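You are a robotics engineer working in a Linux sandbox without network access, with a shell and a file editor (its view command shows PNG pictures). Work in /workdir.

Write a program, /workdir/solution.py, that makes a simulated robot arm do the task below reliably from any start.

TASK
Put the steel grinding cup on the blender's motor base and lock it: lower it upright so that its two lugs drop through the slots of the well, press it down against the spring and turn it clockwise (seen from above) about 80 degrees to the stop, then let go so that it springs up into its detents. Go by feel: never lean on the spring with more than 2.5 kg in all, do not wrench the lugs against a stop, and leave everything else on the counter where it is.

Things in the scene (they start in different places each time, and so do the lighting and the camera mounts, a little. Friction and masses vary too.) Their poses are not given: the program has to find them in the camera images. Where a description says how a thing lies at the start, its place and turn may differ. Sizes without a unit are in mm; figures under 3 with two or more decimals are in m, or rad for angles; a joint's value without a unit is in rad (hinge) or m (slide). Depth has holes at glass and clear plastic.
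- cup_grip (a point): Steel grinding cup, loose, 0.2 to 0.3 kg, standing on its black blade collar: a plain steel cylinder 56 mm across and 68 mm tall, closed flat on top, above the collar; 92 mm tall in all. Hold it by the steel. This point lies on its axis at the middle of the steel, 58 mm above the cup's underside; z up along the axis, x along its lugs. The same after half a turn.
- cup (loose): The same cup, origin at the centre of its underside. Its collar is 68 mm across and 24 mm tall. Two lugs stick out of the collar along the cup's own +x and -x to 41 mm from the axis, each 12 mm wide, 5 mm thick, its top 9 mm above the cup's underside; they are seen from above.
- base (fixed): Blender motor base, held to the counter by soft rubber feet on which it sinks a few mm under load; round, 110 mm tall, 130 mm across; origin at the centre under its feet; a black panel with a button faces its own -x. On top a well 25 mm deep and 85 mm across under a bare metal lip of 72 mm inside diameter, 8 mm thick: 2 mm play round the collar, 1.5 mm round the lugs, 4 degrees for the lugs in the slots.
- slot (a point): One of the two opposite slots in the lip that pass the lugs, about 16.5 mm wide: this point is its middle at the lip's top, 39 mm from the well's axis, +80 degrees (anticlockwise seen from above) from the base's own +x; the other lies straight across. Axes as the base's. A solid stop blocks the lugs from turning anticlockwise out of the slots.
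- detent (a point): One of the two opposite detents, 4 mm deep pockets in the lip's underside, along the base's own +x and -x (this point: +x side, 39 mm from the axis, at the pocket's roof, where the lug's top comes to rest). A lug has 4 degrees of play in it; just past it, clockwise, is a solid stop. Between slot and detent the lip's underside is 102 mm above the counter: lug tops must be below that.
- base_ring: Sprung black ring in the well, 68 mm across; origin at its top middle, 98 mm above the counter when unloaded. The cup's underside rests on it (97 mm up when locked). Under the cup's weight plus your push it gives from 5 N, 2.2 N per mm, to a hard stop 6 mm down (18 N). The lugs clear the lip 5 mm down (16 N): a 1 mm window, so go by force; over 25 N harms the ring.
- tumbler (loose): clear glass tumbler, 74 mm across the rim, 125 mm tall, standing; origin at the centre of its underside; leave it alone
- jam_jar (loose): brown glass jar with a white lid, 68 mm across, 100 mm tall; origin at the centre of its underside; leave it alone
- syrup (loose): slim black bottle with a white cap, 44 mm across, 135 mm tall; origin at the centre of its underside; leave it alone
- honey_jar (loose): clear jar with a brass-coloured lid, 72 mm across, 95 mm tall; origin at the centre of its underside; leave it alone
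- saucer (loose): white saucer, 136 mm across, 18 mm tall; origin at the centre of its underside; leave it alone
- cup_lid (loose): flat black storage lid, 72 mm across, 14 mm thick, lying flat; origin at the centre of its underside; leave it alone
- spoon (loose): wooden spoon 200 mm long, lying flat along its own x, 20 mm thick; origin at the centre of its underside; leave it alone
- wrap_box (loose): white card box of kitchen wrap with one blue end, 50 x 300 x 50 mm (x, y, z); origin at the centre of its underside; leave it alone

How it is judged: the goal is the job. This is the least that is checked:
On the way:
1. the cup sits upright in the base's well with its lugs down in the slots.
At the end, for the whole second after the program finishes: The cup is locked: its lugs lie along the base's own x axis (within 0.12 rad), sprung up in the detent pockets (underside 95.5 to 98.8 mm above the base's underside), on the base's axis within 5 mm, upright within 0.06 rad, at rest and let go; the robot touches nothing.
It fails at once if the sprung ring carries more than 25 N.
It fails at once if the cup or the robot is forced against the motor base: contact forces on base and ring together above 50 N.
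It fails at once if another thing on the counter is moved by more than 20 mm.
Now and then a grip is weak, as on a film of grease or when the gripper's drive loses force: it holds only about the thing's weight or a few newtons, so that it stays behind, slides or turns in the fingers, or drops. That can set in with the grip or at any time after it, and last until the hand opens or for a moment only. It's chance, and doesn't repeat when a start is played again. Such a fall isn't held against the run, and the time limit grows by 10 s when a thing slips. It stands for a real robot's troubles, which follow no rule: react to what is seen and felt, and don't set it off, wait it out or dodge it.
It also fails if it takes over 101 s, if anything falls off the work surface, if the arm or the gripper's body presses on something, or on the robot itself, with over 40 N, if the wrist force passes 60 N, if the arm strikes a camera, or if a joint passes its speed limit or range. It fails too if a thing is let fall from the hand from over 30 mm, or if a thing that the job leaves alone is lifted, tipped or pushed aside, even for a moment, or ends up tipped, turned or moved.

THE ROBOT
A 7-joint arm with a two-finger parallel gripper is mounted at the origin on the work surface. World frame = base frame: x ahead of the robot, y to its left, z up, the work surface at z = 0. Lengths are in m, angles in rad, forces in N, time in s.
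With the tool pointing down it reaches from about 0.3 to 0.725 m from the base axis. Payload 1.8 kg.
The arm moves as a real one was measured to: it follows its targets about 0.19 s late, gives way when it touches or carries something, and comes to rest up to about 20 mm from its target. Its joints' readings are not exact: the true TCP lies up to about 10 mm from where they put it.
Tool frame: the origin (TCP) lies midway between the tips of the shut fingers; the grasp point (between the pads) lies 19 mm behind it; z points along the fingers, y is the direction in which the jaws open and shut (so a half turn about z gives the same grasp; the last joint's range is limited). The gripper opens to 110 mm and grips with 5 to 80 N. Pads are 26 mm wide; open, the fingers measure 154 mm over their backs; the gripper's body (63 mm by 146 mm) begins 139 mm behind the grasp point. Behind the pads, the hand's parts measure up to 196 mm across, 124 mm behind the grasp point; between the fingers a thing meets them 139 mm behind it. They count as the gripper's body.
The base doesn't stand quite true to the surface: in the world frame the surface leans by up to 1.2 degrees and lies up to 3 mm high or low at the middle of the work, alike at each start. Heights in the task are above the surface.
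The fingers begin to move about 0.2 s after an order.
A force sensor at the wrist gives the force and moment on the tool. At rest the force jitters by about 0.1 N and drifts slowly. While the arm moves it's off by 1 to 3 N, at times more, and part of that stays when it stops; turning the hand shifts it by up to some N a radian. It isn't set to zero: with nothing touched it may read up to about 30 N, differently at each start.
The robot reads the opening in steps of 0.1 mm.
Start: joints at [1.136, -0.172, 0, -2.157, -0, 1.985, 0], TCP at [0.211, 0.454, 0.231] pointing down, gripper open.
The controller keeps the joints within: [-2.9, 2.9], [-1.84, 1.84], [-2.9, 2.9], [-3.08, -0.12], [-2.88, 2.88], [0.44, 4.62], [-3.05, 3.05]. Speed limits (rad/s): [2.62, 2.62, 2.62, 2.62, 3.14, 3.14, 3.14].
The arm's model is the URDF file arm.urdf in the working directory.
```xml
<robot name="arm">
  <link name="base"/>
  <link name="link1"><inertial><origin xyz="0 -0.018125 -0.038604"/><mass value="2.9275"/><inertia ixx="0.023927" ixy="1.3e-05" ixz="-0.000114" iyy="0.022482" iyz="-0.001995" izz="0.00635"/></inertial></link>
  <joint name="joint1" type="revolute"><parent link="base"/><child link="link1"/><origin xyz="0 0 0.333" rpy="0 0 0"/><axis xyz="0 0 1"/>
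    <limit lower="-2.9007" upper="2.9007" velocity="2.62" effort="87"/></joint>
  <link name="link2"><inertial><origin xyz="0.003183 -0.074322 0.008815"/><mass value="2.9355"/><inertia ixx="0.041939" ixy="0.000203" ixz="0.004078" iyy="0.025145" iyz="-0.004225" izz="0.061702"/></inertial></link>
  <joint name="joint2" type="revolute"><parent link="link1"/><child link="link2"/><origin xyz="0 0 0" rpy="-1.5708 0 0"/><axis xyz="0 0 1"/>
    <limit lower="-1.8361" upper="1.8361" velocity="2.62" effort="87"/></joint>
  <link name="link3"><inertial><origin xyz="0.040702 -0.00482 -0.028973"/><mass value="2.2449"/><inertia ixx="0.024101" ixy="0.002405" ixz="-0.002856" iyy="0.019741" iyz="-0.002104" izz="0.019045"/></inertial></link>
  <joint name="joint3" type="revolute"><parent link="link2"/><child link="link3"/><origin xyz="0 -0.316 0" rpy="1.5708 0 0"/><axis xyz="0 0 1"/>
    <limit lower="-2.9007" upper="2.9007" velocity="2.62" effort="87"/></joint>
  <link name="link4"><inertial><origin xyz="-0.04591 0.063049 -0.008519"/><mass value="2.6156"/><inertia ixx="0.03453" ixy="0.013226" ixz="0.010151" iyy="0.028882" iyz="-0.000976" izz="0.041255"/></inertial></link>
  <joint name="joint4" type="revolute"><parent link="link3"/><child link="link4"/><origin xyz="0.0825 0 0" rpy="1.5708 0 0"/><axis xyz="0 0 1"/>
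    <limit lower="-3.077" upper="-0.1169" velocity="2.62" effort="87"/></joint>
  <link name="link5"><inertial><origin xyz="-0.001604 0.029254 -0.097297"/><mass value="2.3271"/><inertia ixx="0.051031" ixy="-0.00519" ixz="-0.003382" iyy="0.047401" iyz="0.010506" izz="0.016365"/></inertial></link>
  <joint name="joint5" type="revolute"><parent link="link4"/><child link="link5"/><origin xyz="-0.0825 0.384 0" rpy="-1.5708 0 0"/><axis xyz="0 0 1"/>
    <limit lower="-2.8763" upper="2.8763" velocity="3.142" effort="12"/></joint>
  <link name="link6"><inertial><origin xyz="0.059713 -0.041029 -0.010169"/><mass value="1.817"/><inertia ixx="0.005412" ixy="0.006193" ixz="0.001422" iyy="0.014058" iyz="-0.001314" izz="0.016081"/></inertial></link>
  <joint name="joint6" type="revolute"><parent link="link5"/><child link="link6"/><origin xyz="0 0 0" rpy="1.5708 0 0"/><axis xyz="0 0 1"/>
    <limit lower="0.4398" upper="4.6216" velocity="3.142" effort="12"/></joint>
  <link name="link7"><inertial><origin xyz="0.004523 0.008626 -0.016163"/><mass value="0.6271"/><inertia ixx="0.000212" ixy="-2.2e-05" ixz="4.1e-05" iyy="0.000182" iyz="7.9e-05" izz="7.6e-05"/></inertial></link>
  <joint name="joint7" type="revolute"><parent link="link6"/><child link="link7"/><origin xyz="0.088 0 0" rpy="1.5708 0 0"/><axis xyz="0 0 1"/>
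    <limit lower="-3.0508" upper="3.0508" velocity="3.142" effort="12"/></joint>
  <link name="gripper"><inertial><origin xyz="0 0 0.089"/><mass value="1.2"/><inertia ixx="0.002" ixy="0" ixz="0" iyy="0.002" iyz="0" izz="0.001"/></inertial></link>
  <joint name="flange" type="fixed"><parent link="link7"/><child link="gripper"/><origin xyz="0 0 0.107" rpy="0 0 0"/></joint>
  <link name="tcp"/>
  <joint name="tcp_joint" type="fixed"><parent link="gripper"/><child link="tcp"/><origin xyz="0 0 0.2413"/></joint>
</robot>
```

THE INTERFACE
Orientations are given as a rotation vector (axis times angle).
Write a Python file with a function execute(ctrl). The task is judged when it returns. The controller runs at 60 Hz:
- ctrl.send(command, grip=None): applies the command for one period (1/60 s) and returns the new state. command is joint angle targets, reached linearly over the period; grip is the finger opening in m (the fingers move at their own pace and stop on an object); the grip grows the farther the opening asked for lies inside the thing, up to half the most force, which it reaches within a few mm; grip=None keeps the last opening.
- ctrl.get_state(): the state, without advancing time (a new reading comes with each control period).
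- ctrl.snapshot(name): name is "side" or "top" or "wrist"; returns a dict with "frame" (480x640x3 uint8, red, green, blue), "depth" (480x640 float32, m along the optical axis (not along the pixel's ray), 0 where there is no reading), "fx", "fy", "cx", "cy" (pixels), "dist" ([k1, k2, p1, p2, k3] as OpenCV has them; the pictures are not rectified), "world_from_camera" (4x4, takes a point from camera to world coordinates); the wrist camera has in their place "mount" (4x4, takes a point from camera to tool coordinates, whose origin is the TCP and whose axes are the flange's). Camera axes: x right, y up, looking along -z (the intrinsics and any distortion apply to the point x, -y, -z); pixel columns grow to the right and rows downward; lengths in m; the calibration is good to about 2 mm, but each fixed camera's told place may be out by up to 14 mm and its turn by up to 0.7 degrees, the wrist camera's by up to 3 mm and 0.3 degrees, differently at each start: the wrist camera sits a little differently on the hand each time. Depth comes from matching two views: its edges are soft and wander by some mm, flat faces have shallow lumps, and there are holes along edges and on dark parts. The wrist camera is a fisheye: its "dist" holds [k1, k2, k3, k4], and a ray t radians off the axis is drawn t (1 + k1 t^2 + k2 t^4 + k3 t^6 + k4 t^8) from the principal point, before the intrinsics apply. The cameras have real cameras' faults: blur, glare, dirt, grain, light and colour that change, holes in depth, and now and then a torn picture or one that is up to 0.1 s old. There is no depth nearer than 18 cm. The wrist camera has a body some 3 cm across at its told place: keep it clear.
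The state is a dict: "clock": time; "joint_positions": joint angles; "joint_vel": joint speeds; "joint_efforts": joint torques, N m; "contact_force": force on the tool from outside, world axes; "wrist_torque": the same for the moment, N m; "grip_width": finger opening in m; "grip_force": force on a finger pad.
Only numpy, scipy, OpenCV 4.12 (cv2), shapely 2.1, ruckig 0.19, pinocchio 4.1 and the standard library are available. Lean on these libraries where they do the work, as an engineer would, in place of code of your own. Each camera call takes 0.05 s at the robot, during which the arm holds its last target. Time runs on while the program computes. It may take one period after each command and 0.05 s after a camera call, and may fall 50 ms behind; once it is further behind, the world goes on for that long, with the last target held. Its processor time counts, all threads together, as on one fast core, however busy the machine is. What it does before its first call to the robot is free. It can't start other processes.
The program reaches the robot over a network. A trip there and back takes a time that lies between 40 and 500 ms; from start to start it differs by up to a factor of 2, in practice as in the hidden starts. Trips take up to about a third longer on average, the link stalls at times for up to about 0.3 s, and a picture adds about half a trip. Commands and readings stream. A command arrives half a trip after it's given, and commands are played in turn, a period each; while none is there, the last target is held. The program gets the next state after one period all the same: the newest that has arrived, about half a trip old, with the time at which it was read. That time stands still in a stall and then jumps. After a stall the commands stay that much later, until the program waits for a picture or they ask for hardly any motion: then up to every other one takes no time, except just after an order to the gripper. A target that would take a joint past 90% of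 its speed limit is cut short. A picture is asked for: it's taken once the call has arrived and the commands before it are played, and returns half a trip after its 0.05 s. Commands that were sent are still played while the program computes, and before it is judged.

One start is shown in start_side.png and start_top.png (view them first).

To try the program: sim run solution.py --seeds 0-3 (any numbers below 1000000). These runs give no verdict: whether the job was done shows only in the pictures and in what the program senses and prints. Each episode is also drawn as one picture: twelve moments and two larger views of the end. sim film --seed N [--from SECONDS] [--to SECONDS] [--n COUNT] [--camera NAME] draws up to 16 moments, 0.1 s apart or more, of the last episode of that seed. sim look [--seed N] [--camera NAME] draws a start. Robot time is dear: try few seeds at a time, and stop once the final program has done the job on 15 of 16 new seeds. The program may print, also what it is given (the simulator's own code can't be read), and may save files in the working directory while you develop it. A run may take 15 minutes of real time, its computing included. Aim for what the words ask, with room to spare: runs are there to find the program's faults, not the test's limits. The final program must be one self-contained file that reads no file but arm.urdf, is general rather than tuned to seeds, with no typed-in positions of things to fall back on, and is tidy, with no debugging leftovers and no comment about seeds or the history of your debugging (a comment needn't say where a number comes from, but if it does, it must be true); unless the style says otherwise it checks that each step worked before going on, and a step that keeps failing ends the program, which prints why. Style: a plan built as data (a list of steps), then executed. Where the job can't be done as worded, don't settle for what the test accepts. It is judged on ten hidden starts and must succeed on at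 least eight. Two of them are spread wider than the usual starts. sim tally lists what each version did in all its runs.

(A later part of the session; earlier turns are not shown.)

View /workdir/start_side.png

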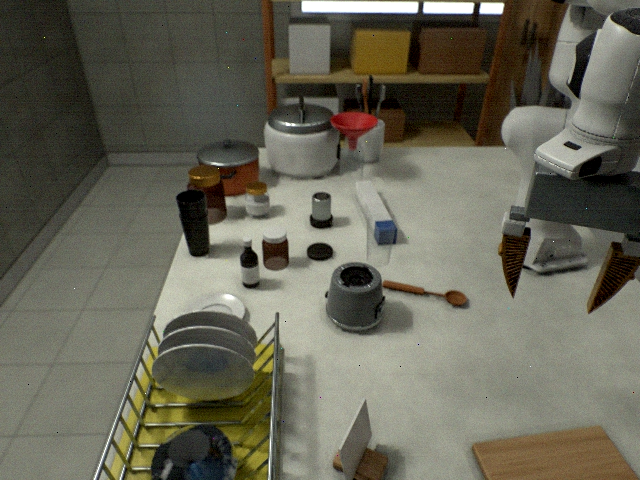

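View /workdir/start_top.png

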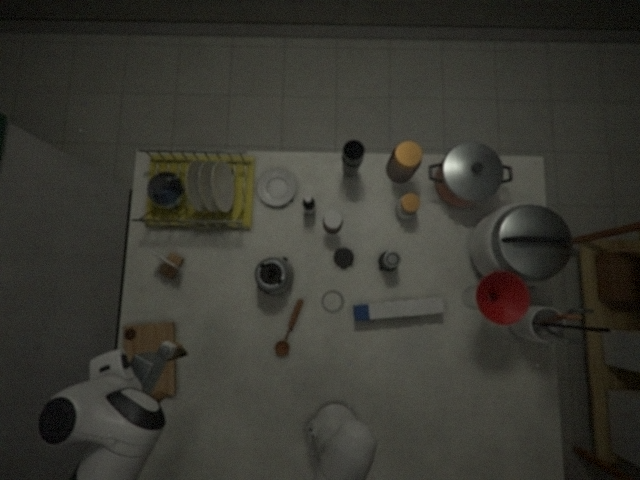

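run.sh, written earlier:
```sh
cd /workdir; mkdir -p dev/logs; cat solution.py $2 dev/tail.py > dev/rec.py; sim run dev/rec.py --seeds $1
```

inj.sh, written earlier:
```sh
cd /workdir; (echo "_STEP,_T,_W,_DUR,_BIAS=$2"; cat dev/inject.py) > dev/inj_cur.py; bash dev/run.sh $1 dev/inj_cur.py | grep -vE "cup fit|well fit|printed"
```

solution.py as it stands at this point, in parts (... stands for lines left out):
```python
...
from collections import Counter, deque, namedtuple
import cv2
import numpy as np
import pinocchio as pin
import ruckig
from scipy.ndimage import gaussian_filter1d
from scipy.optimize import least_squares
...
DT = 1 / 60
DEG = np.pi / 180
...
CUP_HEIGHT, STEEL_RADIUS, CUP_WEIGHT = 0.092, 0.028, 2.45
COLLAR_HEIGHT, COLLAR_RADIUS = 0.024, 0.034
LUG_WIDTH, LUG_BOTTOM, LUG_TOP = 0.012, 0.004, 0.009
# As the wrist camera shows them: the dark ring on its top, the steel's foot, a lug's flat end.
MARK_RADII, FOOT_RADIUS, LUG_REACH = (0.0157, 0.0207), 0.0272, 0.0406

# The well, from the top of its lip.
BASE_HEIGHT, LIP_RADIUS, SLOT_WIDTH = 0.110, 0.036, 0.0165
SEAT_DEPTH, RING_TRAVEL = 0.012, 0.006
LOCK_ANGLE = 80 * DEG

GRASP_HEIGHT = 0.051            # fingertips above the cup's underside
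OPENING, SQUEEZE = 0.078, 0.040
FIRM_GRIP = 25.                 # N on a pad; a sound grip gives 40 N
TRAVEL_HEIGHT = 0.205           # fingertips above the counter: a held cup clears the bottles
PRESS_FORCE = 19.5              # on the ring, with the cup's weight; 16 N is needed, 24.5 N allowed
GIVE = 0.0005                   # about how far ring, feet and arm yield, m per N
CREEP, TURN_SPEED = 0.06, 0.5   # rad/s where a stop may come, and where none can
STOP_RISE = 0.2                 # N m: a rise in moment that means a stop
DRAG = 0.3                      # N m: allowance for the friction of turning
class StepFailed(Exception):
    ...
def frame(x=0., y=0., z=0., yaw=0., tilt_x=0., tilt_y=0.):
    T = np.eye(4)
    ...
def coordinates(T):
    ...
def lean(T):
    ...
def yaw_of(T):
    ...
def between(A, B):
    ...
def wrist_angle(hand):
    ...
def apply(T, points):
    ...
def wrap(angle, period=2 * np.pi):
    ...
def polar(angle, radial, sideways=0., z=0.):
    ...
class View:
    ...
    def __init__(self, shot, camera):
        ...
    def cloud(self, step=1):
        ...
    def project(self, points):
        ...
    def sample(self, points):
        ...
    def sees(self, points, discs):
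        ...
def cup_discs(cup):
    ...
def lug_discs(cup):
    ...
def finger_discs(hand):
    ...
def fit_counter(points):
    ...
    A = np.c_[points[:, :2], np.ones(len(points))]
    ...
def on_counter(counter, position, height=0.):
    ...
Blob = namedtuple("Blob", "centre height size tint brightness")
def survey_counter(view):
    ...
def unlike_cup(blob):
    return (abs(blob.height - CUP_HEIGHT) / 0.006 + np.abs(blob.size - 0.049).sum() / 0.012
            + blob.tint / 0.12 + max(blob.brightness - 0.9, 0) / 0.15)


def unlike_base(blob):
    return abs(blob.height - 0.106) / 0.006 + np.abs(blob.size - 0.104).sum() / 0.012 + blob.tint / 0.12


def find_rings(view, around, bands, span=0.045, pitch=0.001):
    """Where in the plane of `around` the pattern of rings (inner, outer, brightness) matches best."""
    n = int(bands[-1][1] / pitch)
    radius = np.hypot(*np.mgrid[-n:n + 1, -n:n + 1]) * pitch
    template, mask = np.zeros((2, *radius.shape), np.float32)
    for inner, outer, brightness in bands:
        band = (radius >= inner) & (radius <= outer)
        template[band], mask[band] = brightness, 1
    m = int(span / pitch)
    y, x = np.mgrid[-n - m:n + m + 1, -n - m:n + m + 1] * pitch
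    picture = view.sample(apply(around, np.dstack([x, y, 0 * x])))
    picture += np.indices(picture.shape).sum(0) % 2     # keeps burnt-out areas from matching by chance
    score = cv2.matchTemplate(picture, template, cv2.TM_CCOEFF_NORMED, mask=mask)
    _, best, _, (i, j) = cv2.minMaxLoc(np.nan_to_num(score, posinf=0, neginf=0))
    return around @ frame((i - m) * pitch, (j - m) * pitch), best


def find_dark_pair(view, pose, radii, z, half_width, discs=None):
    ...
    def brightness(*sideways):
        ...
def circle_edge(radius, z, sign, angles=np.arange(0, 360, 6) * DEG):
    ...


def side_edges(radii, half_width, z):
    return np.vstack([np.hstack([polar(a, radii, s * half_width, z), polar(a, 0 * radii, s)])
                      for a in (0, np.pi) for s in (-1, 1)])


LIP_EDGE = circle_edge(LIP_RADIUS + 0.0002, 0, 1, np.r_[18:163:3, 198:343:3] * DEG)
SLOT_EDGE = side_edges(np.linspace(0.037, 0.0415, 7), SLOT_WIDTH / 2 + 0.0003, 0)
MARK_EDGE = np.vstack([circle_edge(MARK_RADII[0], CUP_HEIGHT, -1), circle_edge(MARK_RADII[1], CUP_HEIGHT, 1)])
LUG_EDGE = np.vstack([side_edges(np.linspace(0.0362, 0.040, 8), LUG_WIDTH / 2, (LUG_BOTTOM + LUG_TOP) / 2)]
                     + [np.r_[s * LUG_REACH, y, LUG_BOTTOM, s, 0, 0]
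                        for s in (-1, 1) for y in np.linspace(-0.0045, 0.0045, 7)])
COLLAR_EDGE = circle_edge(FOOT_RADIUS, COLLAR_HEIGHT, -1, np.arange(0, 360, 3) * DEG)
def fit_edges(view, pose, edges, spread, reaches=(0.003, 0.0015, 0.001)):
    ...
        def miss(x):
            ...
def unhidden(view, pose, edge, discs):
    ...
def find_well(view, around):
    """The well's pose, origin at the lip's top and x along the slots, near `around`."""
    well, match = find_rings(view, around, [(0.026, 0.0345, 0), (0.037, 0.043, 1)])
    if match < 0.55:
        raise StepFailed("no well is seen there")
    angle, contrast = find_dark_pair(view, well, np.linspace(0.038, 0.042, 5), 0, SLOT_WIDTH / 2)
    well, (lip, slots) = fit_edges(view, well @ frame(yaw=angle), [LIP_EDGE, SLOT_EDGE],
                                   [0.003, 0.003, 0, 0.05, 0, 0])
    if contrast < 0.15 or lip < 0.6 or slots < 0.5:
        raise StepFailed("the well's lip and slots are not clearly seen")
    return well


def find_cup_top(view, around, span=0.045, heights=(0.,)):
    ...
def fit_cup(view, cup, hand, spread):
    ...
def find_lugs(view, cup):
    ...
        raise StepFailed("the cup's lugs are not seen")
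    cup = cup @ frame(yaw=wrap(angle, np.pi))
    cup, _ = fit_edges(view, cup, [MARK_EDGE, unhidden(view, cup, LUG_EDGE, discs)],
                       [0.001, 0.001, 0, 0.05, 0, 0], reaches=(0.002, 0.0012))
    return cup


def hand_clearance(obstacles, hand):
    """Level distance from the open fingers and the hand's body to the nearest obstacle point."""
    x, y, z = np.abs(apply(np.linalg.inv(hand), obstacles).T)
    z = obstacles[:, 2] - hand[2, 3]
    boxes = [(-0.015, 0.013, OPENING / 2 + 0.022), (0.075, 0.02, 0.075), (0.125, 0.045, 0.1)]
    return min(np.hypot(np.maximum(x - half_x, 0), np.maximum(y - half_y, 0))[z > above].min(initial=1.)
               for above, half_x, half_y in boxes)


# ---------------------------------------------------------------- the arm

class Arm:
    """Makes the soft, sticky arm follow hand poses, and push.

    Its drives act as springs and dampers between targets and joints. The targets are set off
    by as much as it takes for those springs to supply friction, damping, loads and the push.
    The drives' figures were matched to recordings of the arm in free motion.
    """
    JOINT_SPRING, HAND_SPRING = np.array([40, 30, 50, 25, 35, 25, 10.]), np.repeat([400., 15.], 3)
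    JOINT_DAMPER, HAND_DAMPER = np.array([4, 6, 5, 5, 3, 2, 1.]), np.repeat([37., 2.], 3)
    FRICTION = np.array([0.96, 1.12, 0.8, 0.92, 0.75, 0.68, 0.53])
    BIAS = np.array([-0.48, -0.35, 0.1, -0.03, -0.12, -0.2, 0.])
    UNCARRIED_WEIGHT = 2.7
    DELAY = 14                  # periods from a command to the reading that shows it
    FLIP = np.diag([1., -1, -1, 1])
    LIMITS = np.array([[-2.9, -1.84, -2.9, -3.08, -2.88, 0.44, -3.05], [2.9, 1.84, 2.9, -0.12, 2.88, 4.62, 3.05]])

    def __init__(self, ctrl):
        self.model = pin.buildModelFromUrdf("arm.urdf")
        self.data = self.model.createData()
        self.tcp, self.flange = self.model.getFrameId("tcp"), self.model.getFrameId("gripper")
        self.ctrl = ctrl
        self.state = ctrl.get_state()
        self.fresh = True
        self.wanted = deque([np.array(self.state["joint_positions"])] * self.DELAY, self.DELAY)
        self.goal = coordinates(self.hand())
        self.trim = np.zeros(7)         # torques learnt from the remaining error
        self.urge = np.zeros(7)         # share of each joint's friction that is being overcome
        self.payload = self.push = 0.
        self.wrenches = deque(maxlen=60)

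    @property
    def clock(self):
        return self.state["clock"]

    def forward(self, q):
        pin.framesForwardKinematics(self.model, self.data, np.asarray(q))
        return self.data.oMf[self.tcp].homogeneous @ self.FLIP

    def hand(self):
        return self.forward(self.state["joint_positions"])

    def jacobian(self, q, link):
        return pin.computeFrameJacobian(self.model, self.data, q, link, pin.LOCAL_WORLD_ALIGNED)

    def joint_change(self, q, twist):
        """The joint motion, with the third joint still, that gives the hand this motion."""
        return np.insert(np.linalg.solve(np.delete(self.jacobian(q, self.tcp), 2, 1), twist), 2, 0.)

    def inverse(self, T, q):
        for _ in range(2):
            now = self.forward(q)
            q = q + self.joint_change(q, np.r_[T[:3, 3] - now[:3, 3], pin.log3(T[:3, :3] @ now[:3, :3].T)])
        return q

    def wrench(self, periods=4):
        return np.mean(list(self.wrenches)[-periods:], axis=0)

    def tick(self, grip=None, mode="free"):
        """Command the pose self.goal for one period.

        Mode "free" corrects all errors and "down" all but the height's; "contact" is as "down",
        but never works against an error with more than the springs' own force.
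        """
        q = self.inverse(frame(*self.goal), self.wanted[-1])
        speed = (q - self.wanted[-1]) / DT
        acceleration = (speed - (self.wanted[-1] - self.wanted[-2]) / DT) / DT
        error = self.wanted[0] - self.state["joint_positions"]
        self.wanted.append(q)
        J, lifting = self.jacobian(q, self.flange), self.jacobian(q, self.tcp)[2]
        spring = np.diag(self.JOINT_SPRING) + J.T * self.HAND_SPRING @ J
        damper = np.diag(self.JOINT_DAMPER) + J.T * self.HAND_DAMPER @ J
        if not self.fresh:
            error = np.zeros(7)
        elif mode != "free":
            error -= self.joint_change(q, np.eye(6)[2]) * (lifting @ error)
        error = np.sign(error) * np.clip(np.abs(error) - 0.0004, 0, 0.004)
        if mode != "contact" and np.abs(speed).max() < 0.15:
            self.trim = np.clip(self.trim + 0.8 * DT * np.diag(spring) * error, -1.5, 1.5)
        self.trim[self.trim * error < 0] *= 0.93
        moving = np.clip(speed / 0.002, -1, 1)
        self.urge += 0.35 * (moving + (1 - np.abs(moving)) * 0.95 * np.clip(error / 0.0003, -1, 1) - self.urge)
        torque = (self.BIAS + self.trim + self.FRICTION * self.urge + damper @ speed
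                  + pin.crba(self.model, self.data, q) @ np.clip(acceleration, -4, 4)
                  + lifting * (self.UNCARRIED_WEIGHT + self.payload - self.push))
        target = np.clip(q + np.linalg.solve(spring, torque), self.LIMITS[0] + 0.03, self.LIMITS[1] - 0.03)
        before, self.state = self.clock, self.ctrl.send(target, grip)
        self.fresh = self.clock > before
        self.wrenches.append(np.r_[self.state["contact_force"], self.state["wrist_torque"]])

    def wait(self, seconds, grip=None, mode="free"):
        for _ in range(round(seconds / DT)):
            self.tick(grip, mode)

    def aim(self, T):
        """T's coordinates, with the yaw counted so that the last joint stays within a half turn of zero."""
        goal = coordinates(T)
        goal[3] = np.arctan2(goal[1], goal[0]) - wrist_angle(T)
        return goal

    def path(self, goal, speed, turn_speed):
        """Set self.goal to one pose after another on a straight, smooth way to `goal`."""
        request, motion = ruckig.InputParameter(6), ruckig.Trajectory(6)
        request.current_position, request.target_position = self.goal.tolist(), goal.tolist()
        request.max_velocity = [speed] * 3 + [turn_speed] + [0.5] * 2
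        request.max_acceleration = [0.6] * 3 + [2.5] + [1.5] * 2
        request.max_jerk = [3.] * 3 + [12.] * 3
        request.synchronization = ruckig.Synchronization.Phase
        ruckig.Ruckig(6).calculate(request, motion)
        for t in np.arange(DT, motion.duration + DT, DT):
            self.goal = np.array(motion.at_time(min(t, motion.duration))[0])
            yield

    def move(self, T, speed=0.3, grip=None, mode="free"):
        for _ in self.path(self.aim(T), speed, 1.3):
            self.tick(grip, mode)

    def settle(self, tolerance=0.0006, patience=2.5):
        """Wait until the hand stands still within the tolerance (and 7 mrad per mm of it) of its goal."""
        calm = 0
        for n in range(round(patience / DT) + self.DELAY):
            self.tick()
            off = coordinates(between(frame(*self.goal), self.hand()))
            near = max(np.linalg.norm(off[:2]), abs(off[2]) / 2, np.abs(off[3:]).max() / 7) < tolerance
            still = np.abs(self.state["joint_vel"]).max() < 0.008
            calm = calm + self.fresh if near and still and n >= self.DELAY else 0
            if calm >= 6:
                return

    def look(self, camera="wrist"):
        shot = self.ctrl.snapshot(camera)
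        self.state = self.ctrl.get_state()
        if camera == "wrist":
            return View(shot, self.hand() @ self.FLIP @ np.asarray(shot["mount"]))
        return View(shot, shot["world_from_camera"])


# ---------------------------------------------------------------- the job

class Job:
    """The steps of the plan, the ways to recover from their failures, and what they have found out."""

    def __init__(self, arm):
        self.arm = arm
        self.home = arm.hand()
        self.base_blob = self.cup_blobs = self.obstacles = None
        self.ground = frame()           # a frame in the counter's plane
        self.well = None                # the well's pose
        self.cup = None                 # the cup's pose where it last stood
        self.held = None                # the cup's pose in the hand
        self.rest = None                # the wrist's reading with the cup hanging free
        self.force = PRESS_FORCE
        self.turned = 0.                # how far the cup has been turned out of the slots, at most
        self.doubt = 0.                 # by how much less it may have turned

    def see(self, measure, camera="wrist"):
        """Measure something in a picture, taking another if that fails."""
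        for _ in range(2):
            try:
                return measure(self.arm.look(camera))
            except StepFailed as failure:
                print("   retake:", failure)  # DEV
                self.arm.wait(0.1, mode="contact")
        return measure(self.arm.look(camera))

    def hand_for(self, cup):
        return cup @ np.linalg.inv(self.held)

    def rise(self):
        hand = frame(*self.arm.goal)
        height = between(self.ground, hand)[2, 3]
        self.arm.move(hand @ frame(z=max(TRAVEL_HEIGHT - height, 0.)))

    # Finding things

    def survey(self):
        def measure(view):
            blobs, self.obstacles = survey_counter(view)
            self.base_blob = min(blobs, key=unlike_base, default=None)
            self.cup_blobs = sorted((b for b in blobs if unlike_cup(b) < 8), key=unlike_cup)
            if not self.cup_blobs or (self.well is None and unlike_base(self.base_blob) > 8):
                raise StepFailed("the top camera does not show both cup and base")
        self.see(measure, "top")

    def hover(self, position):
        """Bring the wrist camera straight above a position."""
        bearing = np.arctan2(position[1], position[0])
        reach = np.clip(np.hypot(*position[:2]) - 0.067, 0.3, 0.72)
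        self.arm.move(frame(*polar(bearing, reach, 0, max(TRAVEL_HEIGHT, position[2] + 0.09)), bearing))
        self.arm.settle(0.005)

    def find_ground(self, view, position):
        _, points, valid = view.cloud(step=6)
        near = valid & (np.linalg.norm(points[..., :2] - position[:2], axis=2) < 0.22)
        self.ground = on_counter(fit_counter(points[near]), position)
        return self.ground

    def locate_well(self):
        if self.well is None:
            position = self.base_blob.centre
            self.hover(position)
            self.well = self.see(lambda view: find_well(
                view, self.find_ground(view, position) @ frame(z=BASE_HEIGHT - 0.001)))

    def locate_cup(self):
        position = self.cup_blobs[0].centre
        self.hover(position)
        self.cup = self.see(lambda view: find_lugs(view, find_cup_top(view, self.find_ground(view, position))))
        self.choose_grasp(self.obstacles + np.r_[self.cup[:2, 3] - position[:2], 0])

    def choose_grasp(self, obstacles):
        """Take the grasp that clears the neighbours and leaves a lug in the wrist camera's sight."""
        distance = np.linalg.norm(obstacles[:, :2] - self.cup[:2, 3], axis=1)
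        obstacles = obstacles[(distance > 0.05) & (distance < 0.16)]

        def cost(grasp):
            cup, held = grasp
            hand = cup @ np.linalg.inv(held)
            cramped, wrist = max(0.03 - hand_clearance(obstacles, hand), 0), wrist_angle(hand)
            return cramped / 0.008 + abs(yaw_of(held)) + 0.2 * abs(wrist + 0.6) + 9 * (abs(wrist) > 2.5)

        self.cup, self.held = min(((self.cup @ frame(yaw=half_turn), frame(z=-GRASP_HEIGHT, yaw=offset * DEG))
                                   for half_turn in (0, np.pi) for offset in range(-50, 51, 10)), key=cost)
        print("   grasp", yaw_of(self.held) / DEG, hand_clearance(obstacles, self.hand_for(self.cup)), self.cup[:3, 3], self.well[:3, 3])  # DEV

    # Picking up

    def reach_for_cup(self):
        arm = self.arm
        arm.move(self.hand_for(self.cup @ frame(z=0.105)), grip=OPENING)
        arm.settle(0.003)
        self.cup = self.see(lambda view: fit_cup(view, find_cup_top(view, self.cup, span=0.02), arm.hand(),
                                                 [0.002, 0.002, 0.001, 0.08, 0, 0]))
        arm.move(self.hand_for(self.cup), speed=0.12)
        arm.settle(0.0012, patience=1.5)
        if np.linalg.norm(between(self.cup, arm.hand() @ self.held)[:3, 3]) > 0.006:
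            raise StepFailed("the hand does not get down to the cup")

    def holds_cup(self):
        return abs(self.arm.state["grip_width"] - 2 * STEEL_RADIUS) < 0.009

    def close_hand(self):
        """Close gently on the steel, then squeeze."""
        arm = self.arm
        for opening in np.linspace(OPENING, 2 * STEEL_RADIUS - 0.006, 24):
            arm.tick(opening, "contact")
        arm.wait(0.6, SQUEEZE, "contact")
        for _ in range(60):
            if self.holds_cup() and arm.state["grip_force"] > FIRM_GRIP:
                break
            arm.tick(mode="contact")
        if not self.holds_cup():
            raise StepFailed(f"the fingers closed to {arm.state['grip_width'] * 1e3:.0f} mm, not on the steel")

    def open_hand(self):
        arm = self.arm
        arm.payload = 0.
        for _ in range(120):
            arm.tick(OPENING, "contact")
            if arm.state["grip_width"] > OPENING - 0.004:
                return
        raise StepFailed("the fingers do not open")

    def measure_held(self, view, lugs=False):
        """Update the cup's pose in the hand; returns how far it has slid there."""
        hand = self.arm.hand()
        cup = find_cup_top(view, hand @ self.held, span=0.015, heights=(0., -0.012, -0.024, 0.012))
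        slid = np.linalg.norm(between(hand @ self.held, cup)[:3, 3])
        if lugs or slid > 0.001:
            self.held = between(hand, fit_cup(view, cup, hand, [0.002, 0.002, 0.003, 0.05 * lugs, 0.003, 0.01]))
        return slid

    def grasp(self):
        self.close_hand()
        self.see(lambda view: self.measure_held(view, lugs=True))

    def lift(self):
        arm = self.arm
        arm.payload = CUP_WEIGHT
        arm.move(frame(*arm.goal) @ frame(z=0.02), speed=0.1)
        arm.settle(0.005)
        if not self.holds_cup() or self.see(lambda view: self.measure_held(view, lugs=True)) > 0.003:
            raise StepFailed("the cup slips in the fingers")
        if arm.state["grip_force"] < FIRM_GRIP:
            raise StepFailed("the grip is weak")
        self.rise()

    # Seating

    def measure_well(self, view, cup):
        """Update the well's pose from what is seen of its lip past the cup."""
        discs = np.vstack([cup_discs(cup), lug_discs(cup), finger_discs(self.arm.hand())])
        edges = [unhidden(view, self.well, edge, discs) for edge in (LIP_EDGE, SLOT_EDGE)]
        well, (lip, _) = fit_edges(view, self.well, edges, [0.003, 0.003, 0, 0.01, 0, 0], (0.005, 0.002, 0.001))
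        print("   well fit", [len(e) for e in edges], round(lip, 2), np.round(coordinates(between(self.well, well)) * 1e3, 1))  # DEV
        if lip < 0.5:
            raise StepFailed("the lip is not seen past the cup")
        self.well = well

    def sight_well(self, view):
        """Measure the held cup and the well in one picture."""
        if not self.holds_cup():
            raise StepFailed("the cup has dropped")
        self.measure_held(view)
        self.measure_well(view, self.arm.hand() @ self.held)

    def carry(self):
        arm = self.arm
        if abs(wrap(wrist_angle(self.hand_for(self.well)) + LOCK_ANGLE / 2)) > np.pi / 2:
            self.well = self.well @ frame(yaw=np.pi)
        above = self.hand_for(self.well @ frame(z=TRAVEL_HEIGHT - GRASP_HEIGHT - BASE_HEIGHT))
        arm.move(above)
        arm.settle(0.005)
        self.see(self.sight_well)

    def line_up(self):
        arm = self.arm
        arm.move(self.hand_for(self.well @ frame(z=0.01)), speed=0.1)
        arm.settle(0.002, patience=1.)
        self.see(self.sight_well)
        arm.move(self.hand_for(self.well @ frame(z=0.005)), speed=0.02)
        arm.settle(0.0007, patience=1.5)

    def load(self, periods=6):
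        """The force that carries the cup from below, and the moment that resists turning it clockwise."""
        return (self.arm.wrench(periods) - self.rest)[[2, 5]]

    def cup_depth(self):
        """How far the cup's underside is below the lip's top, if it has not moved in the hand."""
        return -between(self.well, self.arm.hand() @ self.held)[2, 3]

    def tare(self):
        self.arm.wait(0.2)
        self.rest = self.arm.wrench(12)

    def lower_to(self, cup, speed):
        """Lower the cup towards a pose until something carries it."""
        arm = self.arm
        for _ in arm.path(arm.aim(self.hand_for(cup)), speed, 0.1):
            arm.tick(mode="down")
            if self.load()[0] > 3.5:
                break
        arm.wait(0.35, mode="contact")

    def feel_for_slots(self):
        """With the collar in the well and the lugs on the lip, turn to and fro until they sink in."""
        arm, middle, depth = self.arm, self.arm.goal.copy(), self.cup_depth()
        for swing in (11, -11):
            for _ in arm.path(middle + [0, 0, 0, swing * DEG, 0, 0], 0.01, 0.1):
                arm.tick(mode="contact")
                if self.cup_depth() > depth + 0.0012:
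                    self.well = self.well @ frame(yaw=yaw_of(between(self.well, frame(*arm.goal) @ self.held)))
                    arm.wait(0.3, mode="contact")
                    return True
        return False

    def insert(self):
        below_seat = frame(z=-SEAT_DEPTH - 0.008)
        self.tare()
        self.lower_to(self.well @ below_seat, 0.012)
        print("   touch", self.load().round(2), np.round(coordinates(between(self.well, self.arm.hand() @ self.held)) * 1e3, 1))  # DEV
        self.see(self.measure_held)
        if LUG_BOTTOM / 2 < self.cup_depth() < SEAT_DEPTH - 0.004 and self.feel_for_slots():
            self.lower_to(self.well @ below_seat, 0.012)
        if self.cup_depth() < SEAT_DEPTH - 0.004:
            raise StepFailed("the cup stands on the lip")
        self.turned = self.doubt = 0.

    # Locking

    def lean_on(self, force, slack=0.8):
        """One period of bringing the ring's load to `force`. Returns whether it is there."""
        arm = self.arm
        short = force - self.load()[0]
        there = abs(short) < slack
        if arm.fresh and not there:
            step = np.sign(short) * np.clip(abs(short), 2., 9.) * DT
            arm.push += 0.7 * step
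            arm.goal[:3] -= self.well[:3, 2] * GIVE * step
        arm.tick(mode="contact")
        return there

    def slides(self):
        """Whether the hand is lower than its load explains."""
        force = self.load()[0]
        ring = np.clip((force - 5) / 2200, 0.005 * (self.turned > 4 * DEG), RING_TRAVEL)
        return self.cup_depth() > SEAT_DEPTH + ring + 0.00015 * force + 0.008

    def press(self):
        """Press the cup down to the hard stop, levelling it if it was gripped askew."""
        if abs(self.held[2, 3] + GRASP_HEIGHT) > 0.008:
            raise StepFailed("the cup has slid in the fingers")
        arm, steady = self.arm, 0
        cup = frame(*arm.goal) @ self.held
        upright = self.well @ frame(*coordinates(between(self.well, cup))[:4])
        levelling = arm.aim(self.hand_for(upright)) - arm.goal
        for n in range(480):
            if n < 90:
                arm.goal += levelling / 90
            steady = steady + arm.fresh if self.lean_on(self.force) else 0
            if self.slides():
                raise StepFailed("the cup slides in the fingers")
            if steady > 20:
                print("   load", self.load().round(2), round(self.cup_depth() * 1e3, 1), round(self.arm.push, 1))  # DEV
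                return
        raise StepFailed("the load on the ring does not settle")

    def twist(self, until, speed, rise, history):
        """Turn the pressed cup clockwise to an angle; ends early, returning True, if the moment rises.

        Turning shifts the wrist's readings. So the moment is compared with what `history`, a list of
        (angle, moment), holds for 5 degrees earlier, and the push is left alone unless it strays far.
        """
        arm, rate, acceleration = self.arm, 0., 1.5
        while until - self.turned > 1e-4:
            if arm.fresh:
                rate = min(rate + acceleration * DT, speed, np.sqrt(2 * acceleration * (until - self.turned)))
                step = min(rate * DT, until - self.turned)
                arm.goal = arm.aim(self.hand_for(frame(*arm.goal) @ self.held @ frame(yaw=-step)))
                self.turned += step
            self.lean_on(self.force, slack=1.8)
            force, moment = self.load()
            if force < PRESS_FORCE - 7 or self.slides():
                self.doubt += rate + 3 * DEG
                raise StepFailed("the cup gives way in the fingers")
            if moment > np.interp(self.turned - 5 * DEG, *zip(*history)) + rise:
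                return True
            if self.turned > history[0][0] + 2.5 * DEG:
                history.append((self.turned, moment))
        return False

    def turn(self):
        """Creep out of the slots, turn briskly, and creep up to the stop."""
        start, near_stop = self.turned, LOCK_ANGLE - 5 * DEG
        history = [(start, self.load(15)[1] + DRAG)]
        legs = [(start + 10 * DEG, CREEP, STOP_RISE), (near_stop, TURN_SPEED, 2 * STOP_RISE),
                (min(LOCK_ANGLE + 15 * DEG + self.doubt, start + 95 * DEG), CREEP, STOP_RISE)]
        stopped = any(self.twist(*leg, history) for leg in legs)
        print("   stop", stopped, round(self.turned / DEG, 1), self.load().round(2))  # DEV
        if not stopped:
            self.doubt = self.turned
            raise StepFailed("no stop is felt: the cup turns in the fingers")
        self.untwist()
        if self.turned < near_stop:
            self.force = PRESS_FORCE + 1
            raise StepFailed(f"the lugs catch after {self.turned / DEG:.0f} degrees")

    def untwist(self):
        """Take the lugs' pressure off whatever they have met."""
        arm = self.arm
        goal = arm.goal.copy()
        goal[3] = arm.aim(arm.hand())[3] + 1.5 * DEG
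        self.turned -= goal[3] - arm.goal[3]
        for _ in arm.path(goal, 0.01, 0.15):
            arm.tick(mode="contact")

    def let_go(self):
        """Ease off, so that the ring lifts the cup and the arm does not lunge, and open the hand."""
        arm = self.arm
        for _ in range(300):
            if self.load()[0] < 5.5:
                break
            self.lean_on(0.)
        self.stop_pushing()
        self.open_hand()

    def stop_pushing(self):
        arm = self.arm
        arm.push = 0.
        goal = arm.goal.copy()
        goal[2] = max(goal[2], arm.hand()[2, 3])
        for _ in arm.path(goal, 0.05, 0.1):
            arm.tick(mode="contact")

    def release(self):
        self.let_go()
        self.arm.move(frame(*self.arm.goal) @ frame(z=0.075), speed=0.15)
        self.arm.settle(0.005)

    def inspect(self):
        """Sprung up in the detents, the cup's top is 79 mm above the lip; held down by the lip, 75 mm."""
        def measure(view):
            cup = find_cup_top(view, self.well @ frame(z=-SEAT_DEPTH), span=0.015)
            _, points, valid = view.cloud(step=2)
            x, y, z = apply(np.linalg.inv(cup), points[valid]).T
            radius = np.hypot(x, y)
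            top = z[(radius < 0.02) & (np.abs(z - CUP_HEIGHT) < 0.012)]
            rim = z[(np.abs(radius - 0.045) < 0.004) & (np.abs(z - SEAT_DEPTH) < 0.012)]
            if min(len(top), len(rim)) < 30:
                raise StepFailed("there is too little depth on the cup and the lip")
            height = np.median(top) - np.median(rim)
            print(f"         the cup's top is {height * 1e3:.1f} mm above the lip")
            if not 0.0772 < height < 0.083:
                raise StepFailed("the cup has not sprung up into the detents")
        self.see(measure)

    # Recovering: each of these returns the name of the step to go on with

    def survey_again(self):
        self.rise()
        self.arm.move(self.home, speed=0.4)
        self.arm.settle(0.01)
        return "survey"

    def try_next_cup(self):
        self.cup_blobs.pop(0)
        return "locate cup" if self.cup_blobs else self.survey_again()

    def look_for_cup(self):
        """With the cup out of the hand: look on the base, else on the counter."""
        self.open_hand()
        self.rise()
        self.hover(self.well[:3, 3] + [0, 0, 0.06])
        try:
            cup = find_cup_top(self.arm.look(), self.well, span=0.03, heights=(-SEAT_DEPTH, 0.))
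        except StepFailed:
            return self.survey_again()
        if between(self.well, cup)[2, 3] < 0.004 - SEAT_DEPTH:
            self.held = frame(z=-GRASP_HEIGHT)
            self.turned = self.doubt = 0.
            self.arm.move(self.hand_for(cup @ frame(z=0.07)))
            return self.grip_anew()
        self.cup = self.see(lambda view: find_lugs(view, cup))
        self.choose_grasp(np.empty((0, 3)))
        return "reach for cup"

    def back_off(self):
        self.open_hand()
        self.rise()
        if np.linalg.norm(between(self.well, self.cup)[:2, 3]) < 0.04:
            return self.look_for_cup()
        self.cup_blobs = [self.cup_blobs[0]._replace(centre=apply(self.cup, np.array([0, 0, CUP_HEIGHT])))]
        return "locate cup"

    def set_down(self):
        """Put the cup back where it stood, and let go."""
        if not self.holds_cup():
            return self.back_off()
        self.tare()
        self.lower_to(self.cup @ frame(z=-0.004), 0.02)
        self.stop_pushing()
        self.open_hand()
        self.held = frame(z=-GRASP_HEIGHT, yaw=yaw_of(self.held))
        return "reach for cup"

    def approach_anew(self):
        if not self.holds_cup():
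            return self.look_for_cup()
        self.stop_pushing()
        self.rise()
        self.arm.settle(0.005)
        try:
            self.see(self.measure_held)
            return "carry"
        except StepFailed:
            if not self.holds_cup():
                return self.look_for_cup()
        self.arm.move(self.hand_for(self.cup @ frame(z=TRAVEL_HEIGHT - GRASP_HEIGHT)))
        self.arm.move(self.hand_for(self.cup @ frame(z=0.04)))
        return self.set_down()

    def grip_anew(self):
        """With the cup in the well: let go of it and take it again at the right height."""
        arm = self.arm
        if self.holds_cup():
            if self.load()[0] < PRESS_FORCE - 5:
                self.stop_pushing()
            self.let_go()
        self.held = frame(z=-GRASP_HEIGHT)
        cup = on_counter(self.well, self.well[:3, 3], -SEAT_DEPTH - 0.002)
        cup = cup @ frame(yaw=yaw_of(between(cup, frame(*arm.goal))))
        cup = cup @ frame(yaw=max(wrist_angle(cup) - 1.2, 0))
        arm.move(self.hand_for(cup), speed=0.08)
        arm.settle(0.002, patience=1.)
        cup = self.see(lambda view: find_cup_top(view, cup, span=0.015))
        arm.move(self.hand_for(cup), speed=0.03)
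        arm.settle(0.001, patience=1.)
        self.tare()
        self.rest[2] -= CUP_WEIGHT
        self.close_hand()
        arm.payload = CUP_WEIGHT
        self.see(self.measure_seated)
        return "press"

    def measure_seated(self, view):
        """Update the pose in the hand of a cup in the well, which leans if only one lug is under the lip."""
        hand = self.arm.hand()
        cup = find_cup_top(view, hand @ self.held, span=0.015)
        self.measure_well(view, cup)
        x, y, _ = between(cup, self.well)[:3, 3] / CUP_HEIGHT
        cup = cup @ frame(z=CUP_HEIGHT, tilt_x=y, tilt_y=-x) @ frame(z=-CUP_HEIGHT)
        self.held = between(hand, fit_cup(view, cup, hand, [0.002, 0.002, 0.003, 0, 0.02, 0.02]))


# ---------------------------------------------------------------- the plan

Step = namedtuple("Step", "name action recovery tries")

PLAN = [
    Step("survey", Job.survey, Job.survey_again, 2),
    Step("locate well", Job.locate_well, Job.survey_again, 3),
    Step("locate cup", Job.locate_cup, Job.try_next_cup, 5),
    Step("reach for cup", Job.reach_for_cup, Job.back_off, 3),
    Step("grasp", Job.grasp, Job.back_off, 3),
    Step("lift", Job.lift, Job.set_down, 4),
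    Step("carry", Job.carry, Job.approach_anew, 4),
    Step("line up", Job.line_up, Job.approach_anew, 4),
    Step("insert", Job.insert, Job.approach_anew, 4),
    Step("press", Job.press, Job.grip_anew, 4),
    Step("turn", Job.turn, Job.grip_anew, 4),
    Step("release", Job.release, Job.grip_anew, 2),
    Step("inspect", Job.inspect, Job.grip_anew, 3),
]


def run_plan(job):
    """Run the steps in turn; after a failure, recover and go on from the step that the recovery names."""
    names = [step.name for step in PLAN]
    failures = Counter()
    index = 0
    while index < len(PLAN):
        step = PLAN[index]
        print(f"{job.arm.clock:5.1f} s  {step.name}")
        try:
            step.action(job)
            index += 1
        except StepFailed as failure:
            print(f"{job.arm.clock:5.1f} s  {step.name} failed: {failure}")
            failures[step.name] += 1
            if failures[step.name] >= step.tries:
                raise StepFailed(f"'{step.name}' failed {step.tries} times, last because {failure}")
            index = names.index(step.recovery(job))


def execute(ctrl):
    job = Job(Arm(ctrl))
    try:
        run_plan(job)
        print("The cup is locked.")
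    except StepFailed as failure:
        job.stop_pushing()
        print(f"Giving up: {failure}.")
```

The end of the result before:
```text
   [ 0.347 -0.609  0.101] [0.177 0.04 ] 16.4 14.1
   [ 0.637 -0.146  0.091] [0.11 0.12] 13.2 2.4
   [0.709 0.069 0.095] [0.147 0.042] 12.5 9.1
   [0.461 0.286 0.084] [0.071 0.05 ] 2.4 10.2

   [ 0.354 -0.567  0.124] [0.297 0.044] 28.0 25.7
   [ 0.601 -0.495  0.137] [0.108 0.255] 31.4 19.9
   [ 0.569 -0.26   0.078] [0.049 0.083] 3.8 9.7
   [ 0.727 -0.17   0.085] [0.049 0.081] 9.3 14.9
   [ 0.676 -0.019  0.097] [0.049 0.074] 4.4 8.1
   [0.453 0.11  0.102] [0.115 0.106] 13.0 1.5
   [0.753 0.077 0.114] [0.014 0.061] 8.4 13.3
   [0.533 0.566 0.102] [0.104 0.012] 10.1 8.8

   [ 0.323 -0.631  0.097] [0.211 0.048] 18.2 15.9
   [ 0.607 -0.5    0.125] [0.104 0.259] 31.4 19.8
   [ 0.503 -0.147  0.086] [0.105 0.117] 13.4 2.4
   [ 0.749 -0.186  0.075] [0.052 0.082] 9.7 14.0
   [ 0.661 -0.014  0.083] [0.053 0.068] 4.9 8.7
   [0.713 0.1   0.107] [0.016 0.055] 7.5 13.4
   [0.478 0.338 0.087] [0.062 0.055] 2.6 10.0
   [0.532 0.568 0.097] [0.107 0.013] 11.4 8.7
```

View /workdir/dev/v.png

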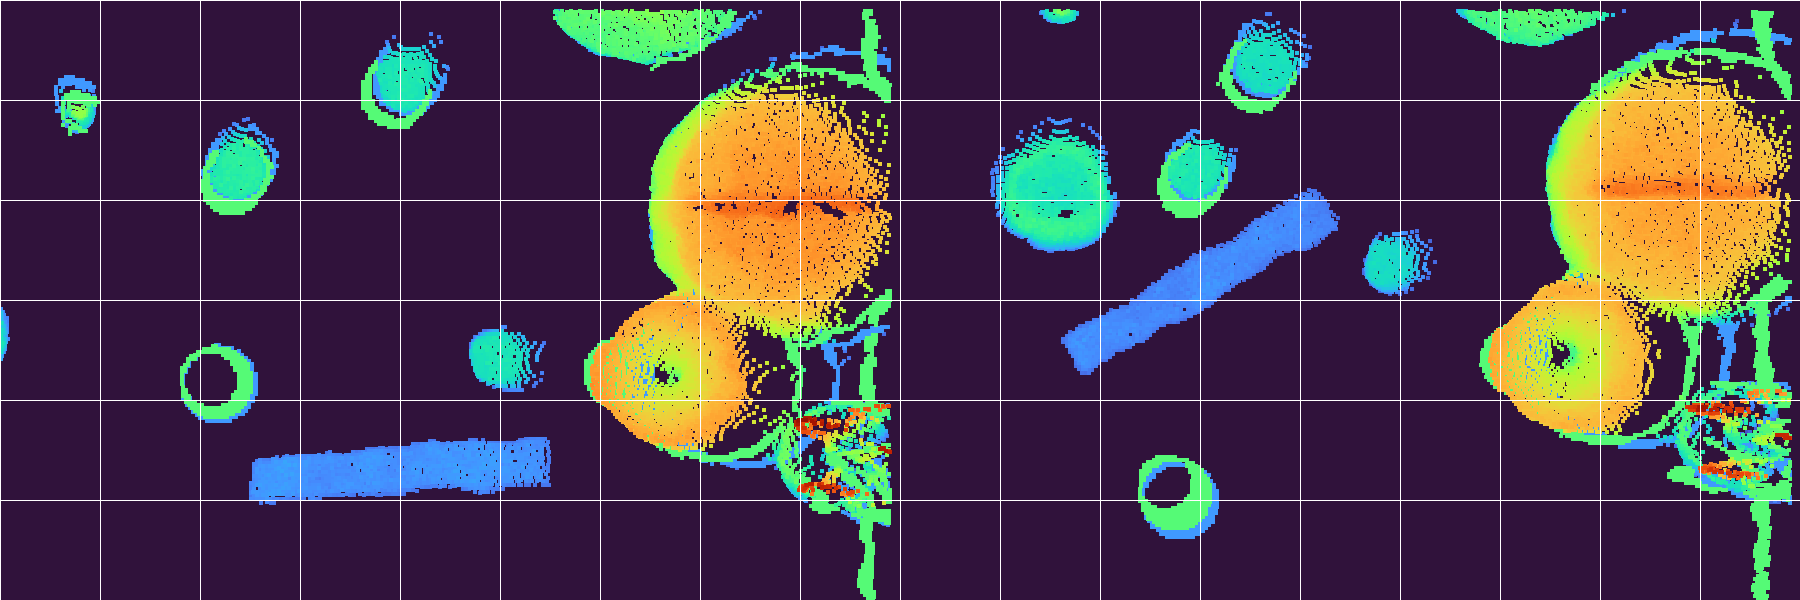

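```bash
cd /workdir && python3 - <<'E'
s=open('solution.py').read()
def rep(a,b):
    global s
    assert a in s,a
    s=s.replace(a,b)
def span(a,b,new):
    global s
    i=s.index(a);j=s.index(b,i);s=s[:i]+new+s[j:]
rep("max(blob.brightness - 0.9, 0) / 0.15)","np.clip((blob.brightness - 0.9) / 0.15, 0, 1.5))")
rep('''def find_rings(''','''def likely_places(top_blobs, side_blobs, unlike):
    """Where a thing may stand, likeliest first; the top camera counts for more than the side one."""
    scored = [(unlike(b), b.centre) for b in top_blobs] + [(unlike(b) + 2, b.centre) for b in side_blobs]
    places = []
    for score, centre in sorted(scored, key=lambda pair: pair[0]):
        if score < 8 and all(np.linalg.norm((centre - other)[:2]) > 0.05 for other in places):
            places.append(centre)
    return places


def find_rings(''')
rep("LIP_EDGE = circle_edge(LIP_RADIUS + 0.0002, 0, 1, np.r_[18:163:3, 198:343:3] * DEG)",
"""LIP_EDGE, LIP_OUTER_EDGE = (circle_edge(radius, 0, sign, np.r_[18:163:3, 198:343:3] * DEG)
                            for radius, sign in zip(LIP_RADII, (1, -1)))""")
rep("BASE_HEIGHT, LIP_RADIUS, SLOT_WIDTH = 0.110, 0.036, 0.0165","BASE_HEIGHT, SLOT_WIDTH = 0.110, 0.0165\nLIP_RADII = 0.0362, 0.0443      # as the wrist camera shows them")
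rep('''        raise StepFailed("the well's lip and slots are not clearly seen")
    return well
''','''        raise StepFailed("the well's lip and slots are not clearly seen")
    # The lip's apparent size gives its distance better than the depth picture does.
    return fit_edges(view, well, [LIP_EDGE, LIP_OUTER_EDGE], [0.002, 0.002, 0.005, 0, 0, 0], (0.001, 0.001))[0]
''')
span("def hand_clearance","# ---------------------------------------------------------------- the arm",'''def hand_clearance(obstacles, hand):
    """Level distance from the open hand, lowered from above to this pose, to the nearest obstacle point."""
    x, y, z = apply(np.linalg.inv(hand), obstacles).T
    parts = [(-0.015, 0.013, OPENING / 2 + 0.022),      # fingers: lowest height, half sizes in x and y
             (0.11, 0.025, 0.098),                      # their carriers
             (0.14, 0.032, 0.073),                      # the body
             (0.19, 0.085, 0.02)]                       # the camera
    return min(np.hypot(np.maximum(np.abs(x) - half_x, 0), np.maximum(np.abs(y) - half_y, 0))[z > low].min(initial=1.)
               for low, half_x, half_y in parts)


''')
rep("range(-50, 51, 10)","range(-60, 61, 10)")
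rep("cramped / 0.008","cramped / 0.006")
rep("        self.base_blob = self.cup_blobs = self.obstacles = None\n","        self.blobs = self.obstacles = None\n        self.base_places = self.cup_places = None\n")
span("    def survey(self)","    def hover",'''    def survey(self):
        self.blobs, self.obstacles = self.see(survey_counter, "top")
        side_blobs, _ = self.see(survey_counter, "side")
        self.base_places = likely_places(self.blobs, side_blobs, unlike_base)
        self.cup_places = likely_places(self.blobs, side_blobs, unlike_cup)
        if not self.cup_places or not self.base_places:
            raise StepFailed("the fixed cameras do not show both the base and an upright cup")

''')
rep("position[2] + 0.09)), bearing))","position[2] + 0.09)), bearing), grip=OPENING)")
rep("position = self.base_blob.centre","position = self.base_places[0]")
rep("position = self.cup_blobs[0].centre","position = self.cup_places[0]")
rep("        self.choose_grasp(self.obstacles + np.r_[self.cup[:2, 3] - position[:2], 0])\n","        self.choose_grasp()\n")
rep("self.choose_grasp(np.empty((0, 3)))","self.choose_grasp()")
rep("def choose_grasp(self, obstacles):","def choose_grasp(self):")
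rep('''        distance = np.linalg.norm(obstacles[:, :2] - self.cup[:2, 3], axis=1)
''','''        # The top camera's view of the cup tells how far its obstacle points are out.
        shifts = (np.r_[self.cup[:2, 3] - blob.centre[:2], 0] for blob in self.blobs)
        obstacles = self.obstacles + next((shift for shift in shifts if np.linalg.norm(shift) < 0.045), 0)
        distance = np.linalg.norm(obstacles[:, :2] - self.cup[:2, 3], axis=1)
''')
span("    def try_next_cup","    def look_for_cup",'''    def try_next_base(self):
        self.base_places.pop(0)
        return "locate well" if self.base_places else self.survey_again()

    def try_next_cup(self):
        self.cup_places.pop(0)
        return "locate cup" if self.cup_places else self.survey_again()

''')
rep("self.cup_blobs = [self.cup_blobs[0]._replace(centre=apply(self.cup, np.array([0, 0, CUP_HEIGHT])))]","self.cup_places = [apply(self.cup, np.array([0, 0, CUP_HEIGHT]))]")
rep('Job.locate_well, Job.survey_again, 3','Job.locate_well, Job.try_next_base, 4')
span("def run_plan","def execute",'''def run_plan(job):
    """Run the steps in turn; after a failure, recover and go on from the step that the recovery names."""
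    names = [step.name for step in PLAN]
    failures = Counter()
    index, recovering = 0, False
    while index < len(PLAN):
        step = PLAN[index]
        try:
            if recovering:
                index, recovering = names.index(step.recovery(job)), False
            else:
                print(f"{job.arm.clock:5.1f} s  {step.name}")
                step.action(job)
                index += 1
        except StepFailed as failure:
            print(f"{job.arm.clock:5.1f} s  {step.name} failed: {failure}")
            failures[step.name] += 1
            if failures[step.name] >= step.tries:
                raise StepFailed(f"'{step.name}' failed {step.tries} times, last because {failure}") from failure
            recovering = True


''')
open('solution.py','w').write(s)
E
cat > dev/force60.py <<'E'

_cg=Job.choose_grasp
def _c(s):
    _cg(s);s.held=frame(z=-GRASP_HEIGHT,yaw=60*DEG)
Job.choose_grasp=_c
E
sed -i 's/s.id=int/s.id=int/' dev/tail.py
bash dev/run.sh 50 dev/force60.py | grep -v " s  [a-z ]*$"; bash dev/inj.sh 51 "'lift',1.35,.06,.8,None" | grep -v fit; bash dev/inj.sh 52 "'insert',1.7,.062,9,(0,0,0,.5)"| grep -v fit
```

```text
seed 50: ran (41.33 s, 0.27 s of it while the program computed)
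  peaks (forces smoothed over 0.04 s; joint_speed as a share of its limit): {'wrist_N': 16.96, 'joint_speed': 0.6}
  printed:
    /workdir/dev/rec.py:196: RuntimeWarning: invalid value encountered in scalar divide
      np.ptp(colour) / colour.max(), colour.mean()))
       grasp 0.0 1.0 [0.42901431 0.27332506 0.01004057] [ 0.50684601 -0.20271671  0.11284361]
       cup fit [1.   0.96 1.  ] [  -3.9   -3.7 -155.7 1062.1    0.7    2.2]
       cup fit [0.98 0.96 1.  ] [  -2.1   -1.8  -51.6 1050.     3.    -2.2]
       cup fit [0.99 0.98 1.  ] [  -2.1   -1.9  -51.6 1057.3    2.    -2.2]
       well fit [37, 7] 1.0 [ 1.4 -3.3  0.  -3.3  0.   0. ]
       well fit [39, 7] 1.0 [ 0.6 -0.3  0.  -2.4  0.   0. ]
       touch [4.66 0.03] [ -0.3  -0.  -11.5  -0.2  -1.1   0.3]
       load [19.17  0.04] 20.1 14.4
       stop True 82.5 [19.47  0.61]
             the cup's top is 80.1 mm above the lip
    The cup is locked.
    LOG 89320
seed 50 drawn, picture: /workdir/pics/film_47_50.png
1 run
seed 51: ran (62.95 s, 0.4 s of it while the program computed)
  peaks (forces smoothed over 0.04 s; joint_speed as a share of its limit): {'wrist_N': 17.29, 'joint_speed': 0.43}
      0.0 s  survey
      0.5 s  locate well
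      2.5 s  locate cup
       grasp -40.0 0.029560985598978618 [ 0.58358543 -0.35926429  0.00042275] [0.4746794  0.24937453 0.11637995]
      5.6 s  reach for cup
      9.7 s  grasp
     10.9 s  lift
     13.2 s  carry
       retake: the cup has dropped
       retake: the cup has dropped
     17.1 s  carry failed: the cup has dropped
     21.9 s  survey
     22.4 s  locate well
     22.4 s  locate cup
       grasp -40.0 0.030650440356403998 [ 0.58597476 -0.35925441  0.00067005] [0.4746794  0.24937453 0.11637995]
     26.2 s  reach for cup
     30.4 s  grasp
     31.6 s  lift
     33.9 s  carry
     37.1 s  line up
     39.7 s  insert
       touch [ 4.77 -0.  ] [  0.1   0.1 -12.5  -1.2  -0.   -1.1]
     42.5 s  press
       load [19.12  0.01] 27.3 17.4
     47.3 s  turn
       stop True 86.3 [19.46  0.47]
     56.8 s  release
     61.2 s  inspect
             the cup's top is 79.9 mm above the lip
    The cup is locked.
    LOG 74060
seed 52: ran (71.34 s, 0.25 s of it while the program computed)
  peaks (forces smoothed over 0.04 s; joint_speed as a share of its limit): {'wrist_N': 4.32, 'joint_speed': 0.4}
      0.0 s  survey
      0.5 s  locate well
      2.5 s  locate cup
       grasp 0.0 0.08396075827898175 [ 0.56868182 -0.20932399  0.00144098] [0.48773872 0.31156106 0.1176028 ]
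      5.6 s  reach for cup
      9.4 s  grasp
     10.6 s  lift
     12.9 s  carry
     15.9 s  line up
     17.9 s  insert
       touch [ 2.95 -0.  ] [  0.6  -0.3 -14.3  -0.4  -0.8  -1.7]
     28.7 s  insert failed: the cup stands on the lip
     30.4 s  carry
     32.0 s  line up
     34.0 s  insert
       touch [5.39 0.01] [-0.8  0.2 -4.2 -0.5 -0.4  0.3]
     42.5 s  insert failed: the cup stands on the lip
     44.3 s  carry
     45.6 s  line up
     47.6 s  insert
       touch [4.77 0.  ] [-0.5 -0.2 -4.2 -1.  -0.6  0. ]
     55.9 s  insert failed: the cup stands on the lip
     57.8 s  carry
     59.1 s  line up
     61.1 s  insert
       touch [4.84 0.  ] [-0.6 -0.1 -4.2 -1.3 -0.7 -0. ]
     69.5 s  insert failed: the cup stands on the lip
    Giving up: 'insert' failed 4 times, last because the cup stands on the lip.
    LOG 449
```

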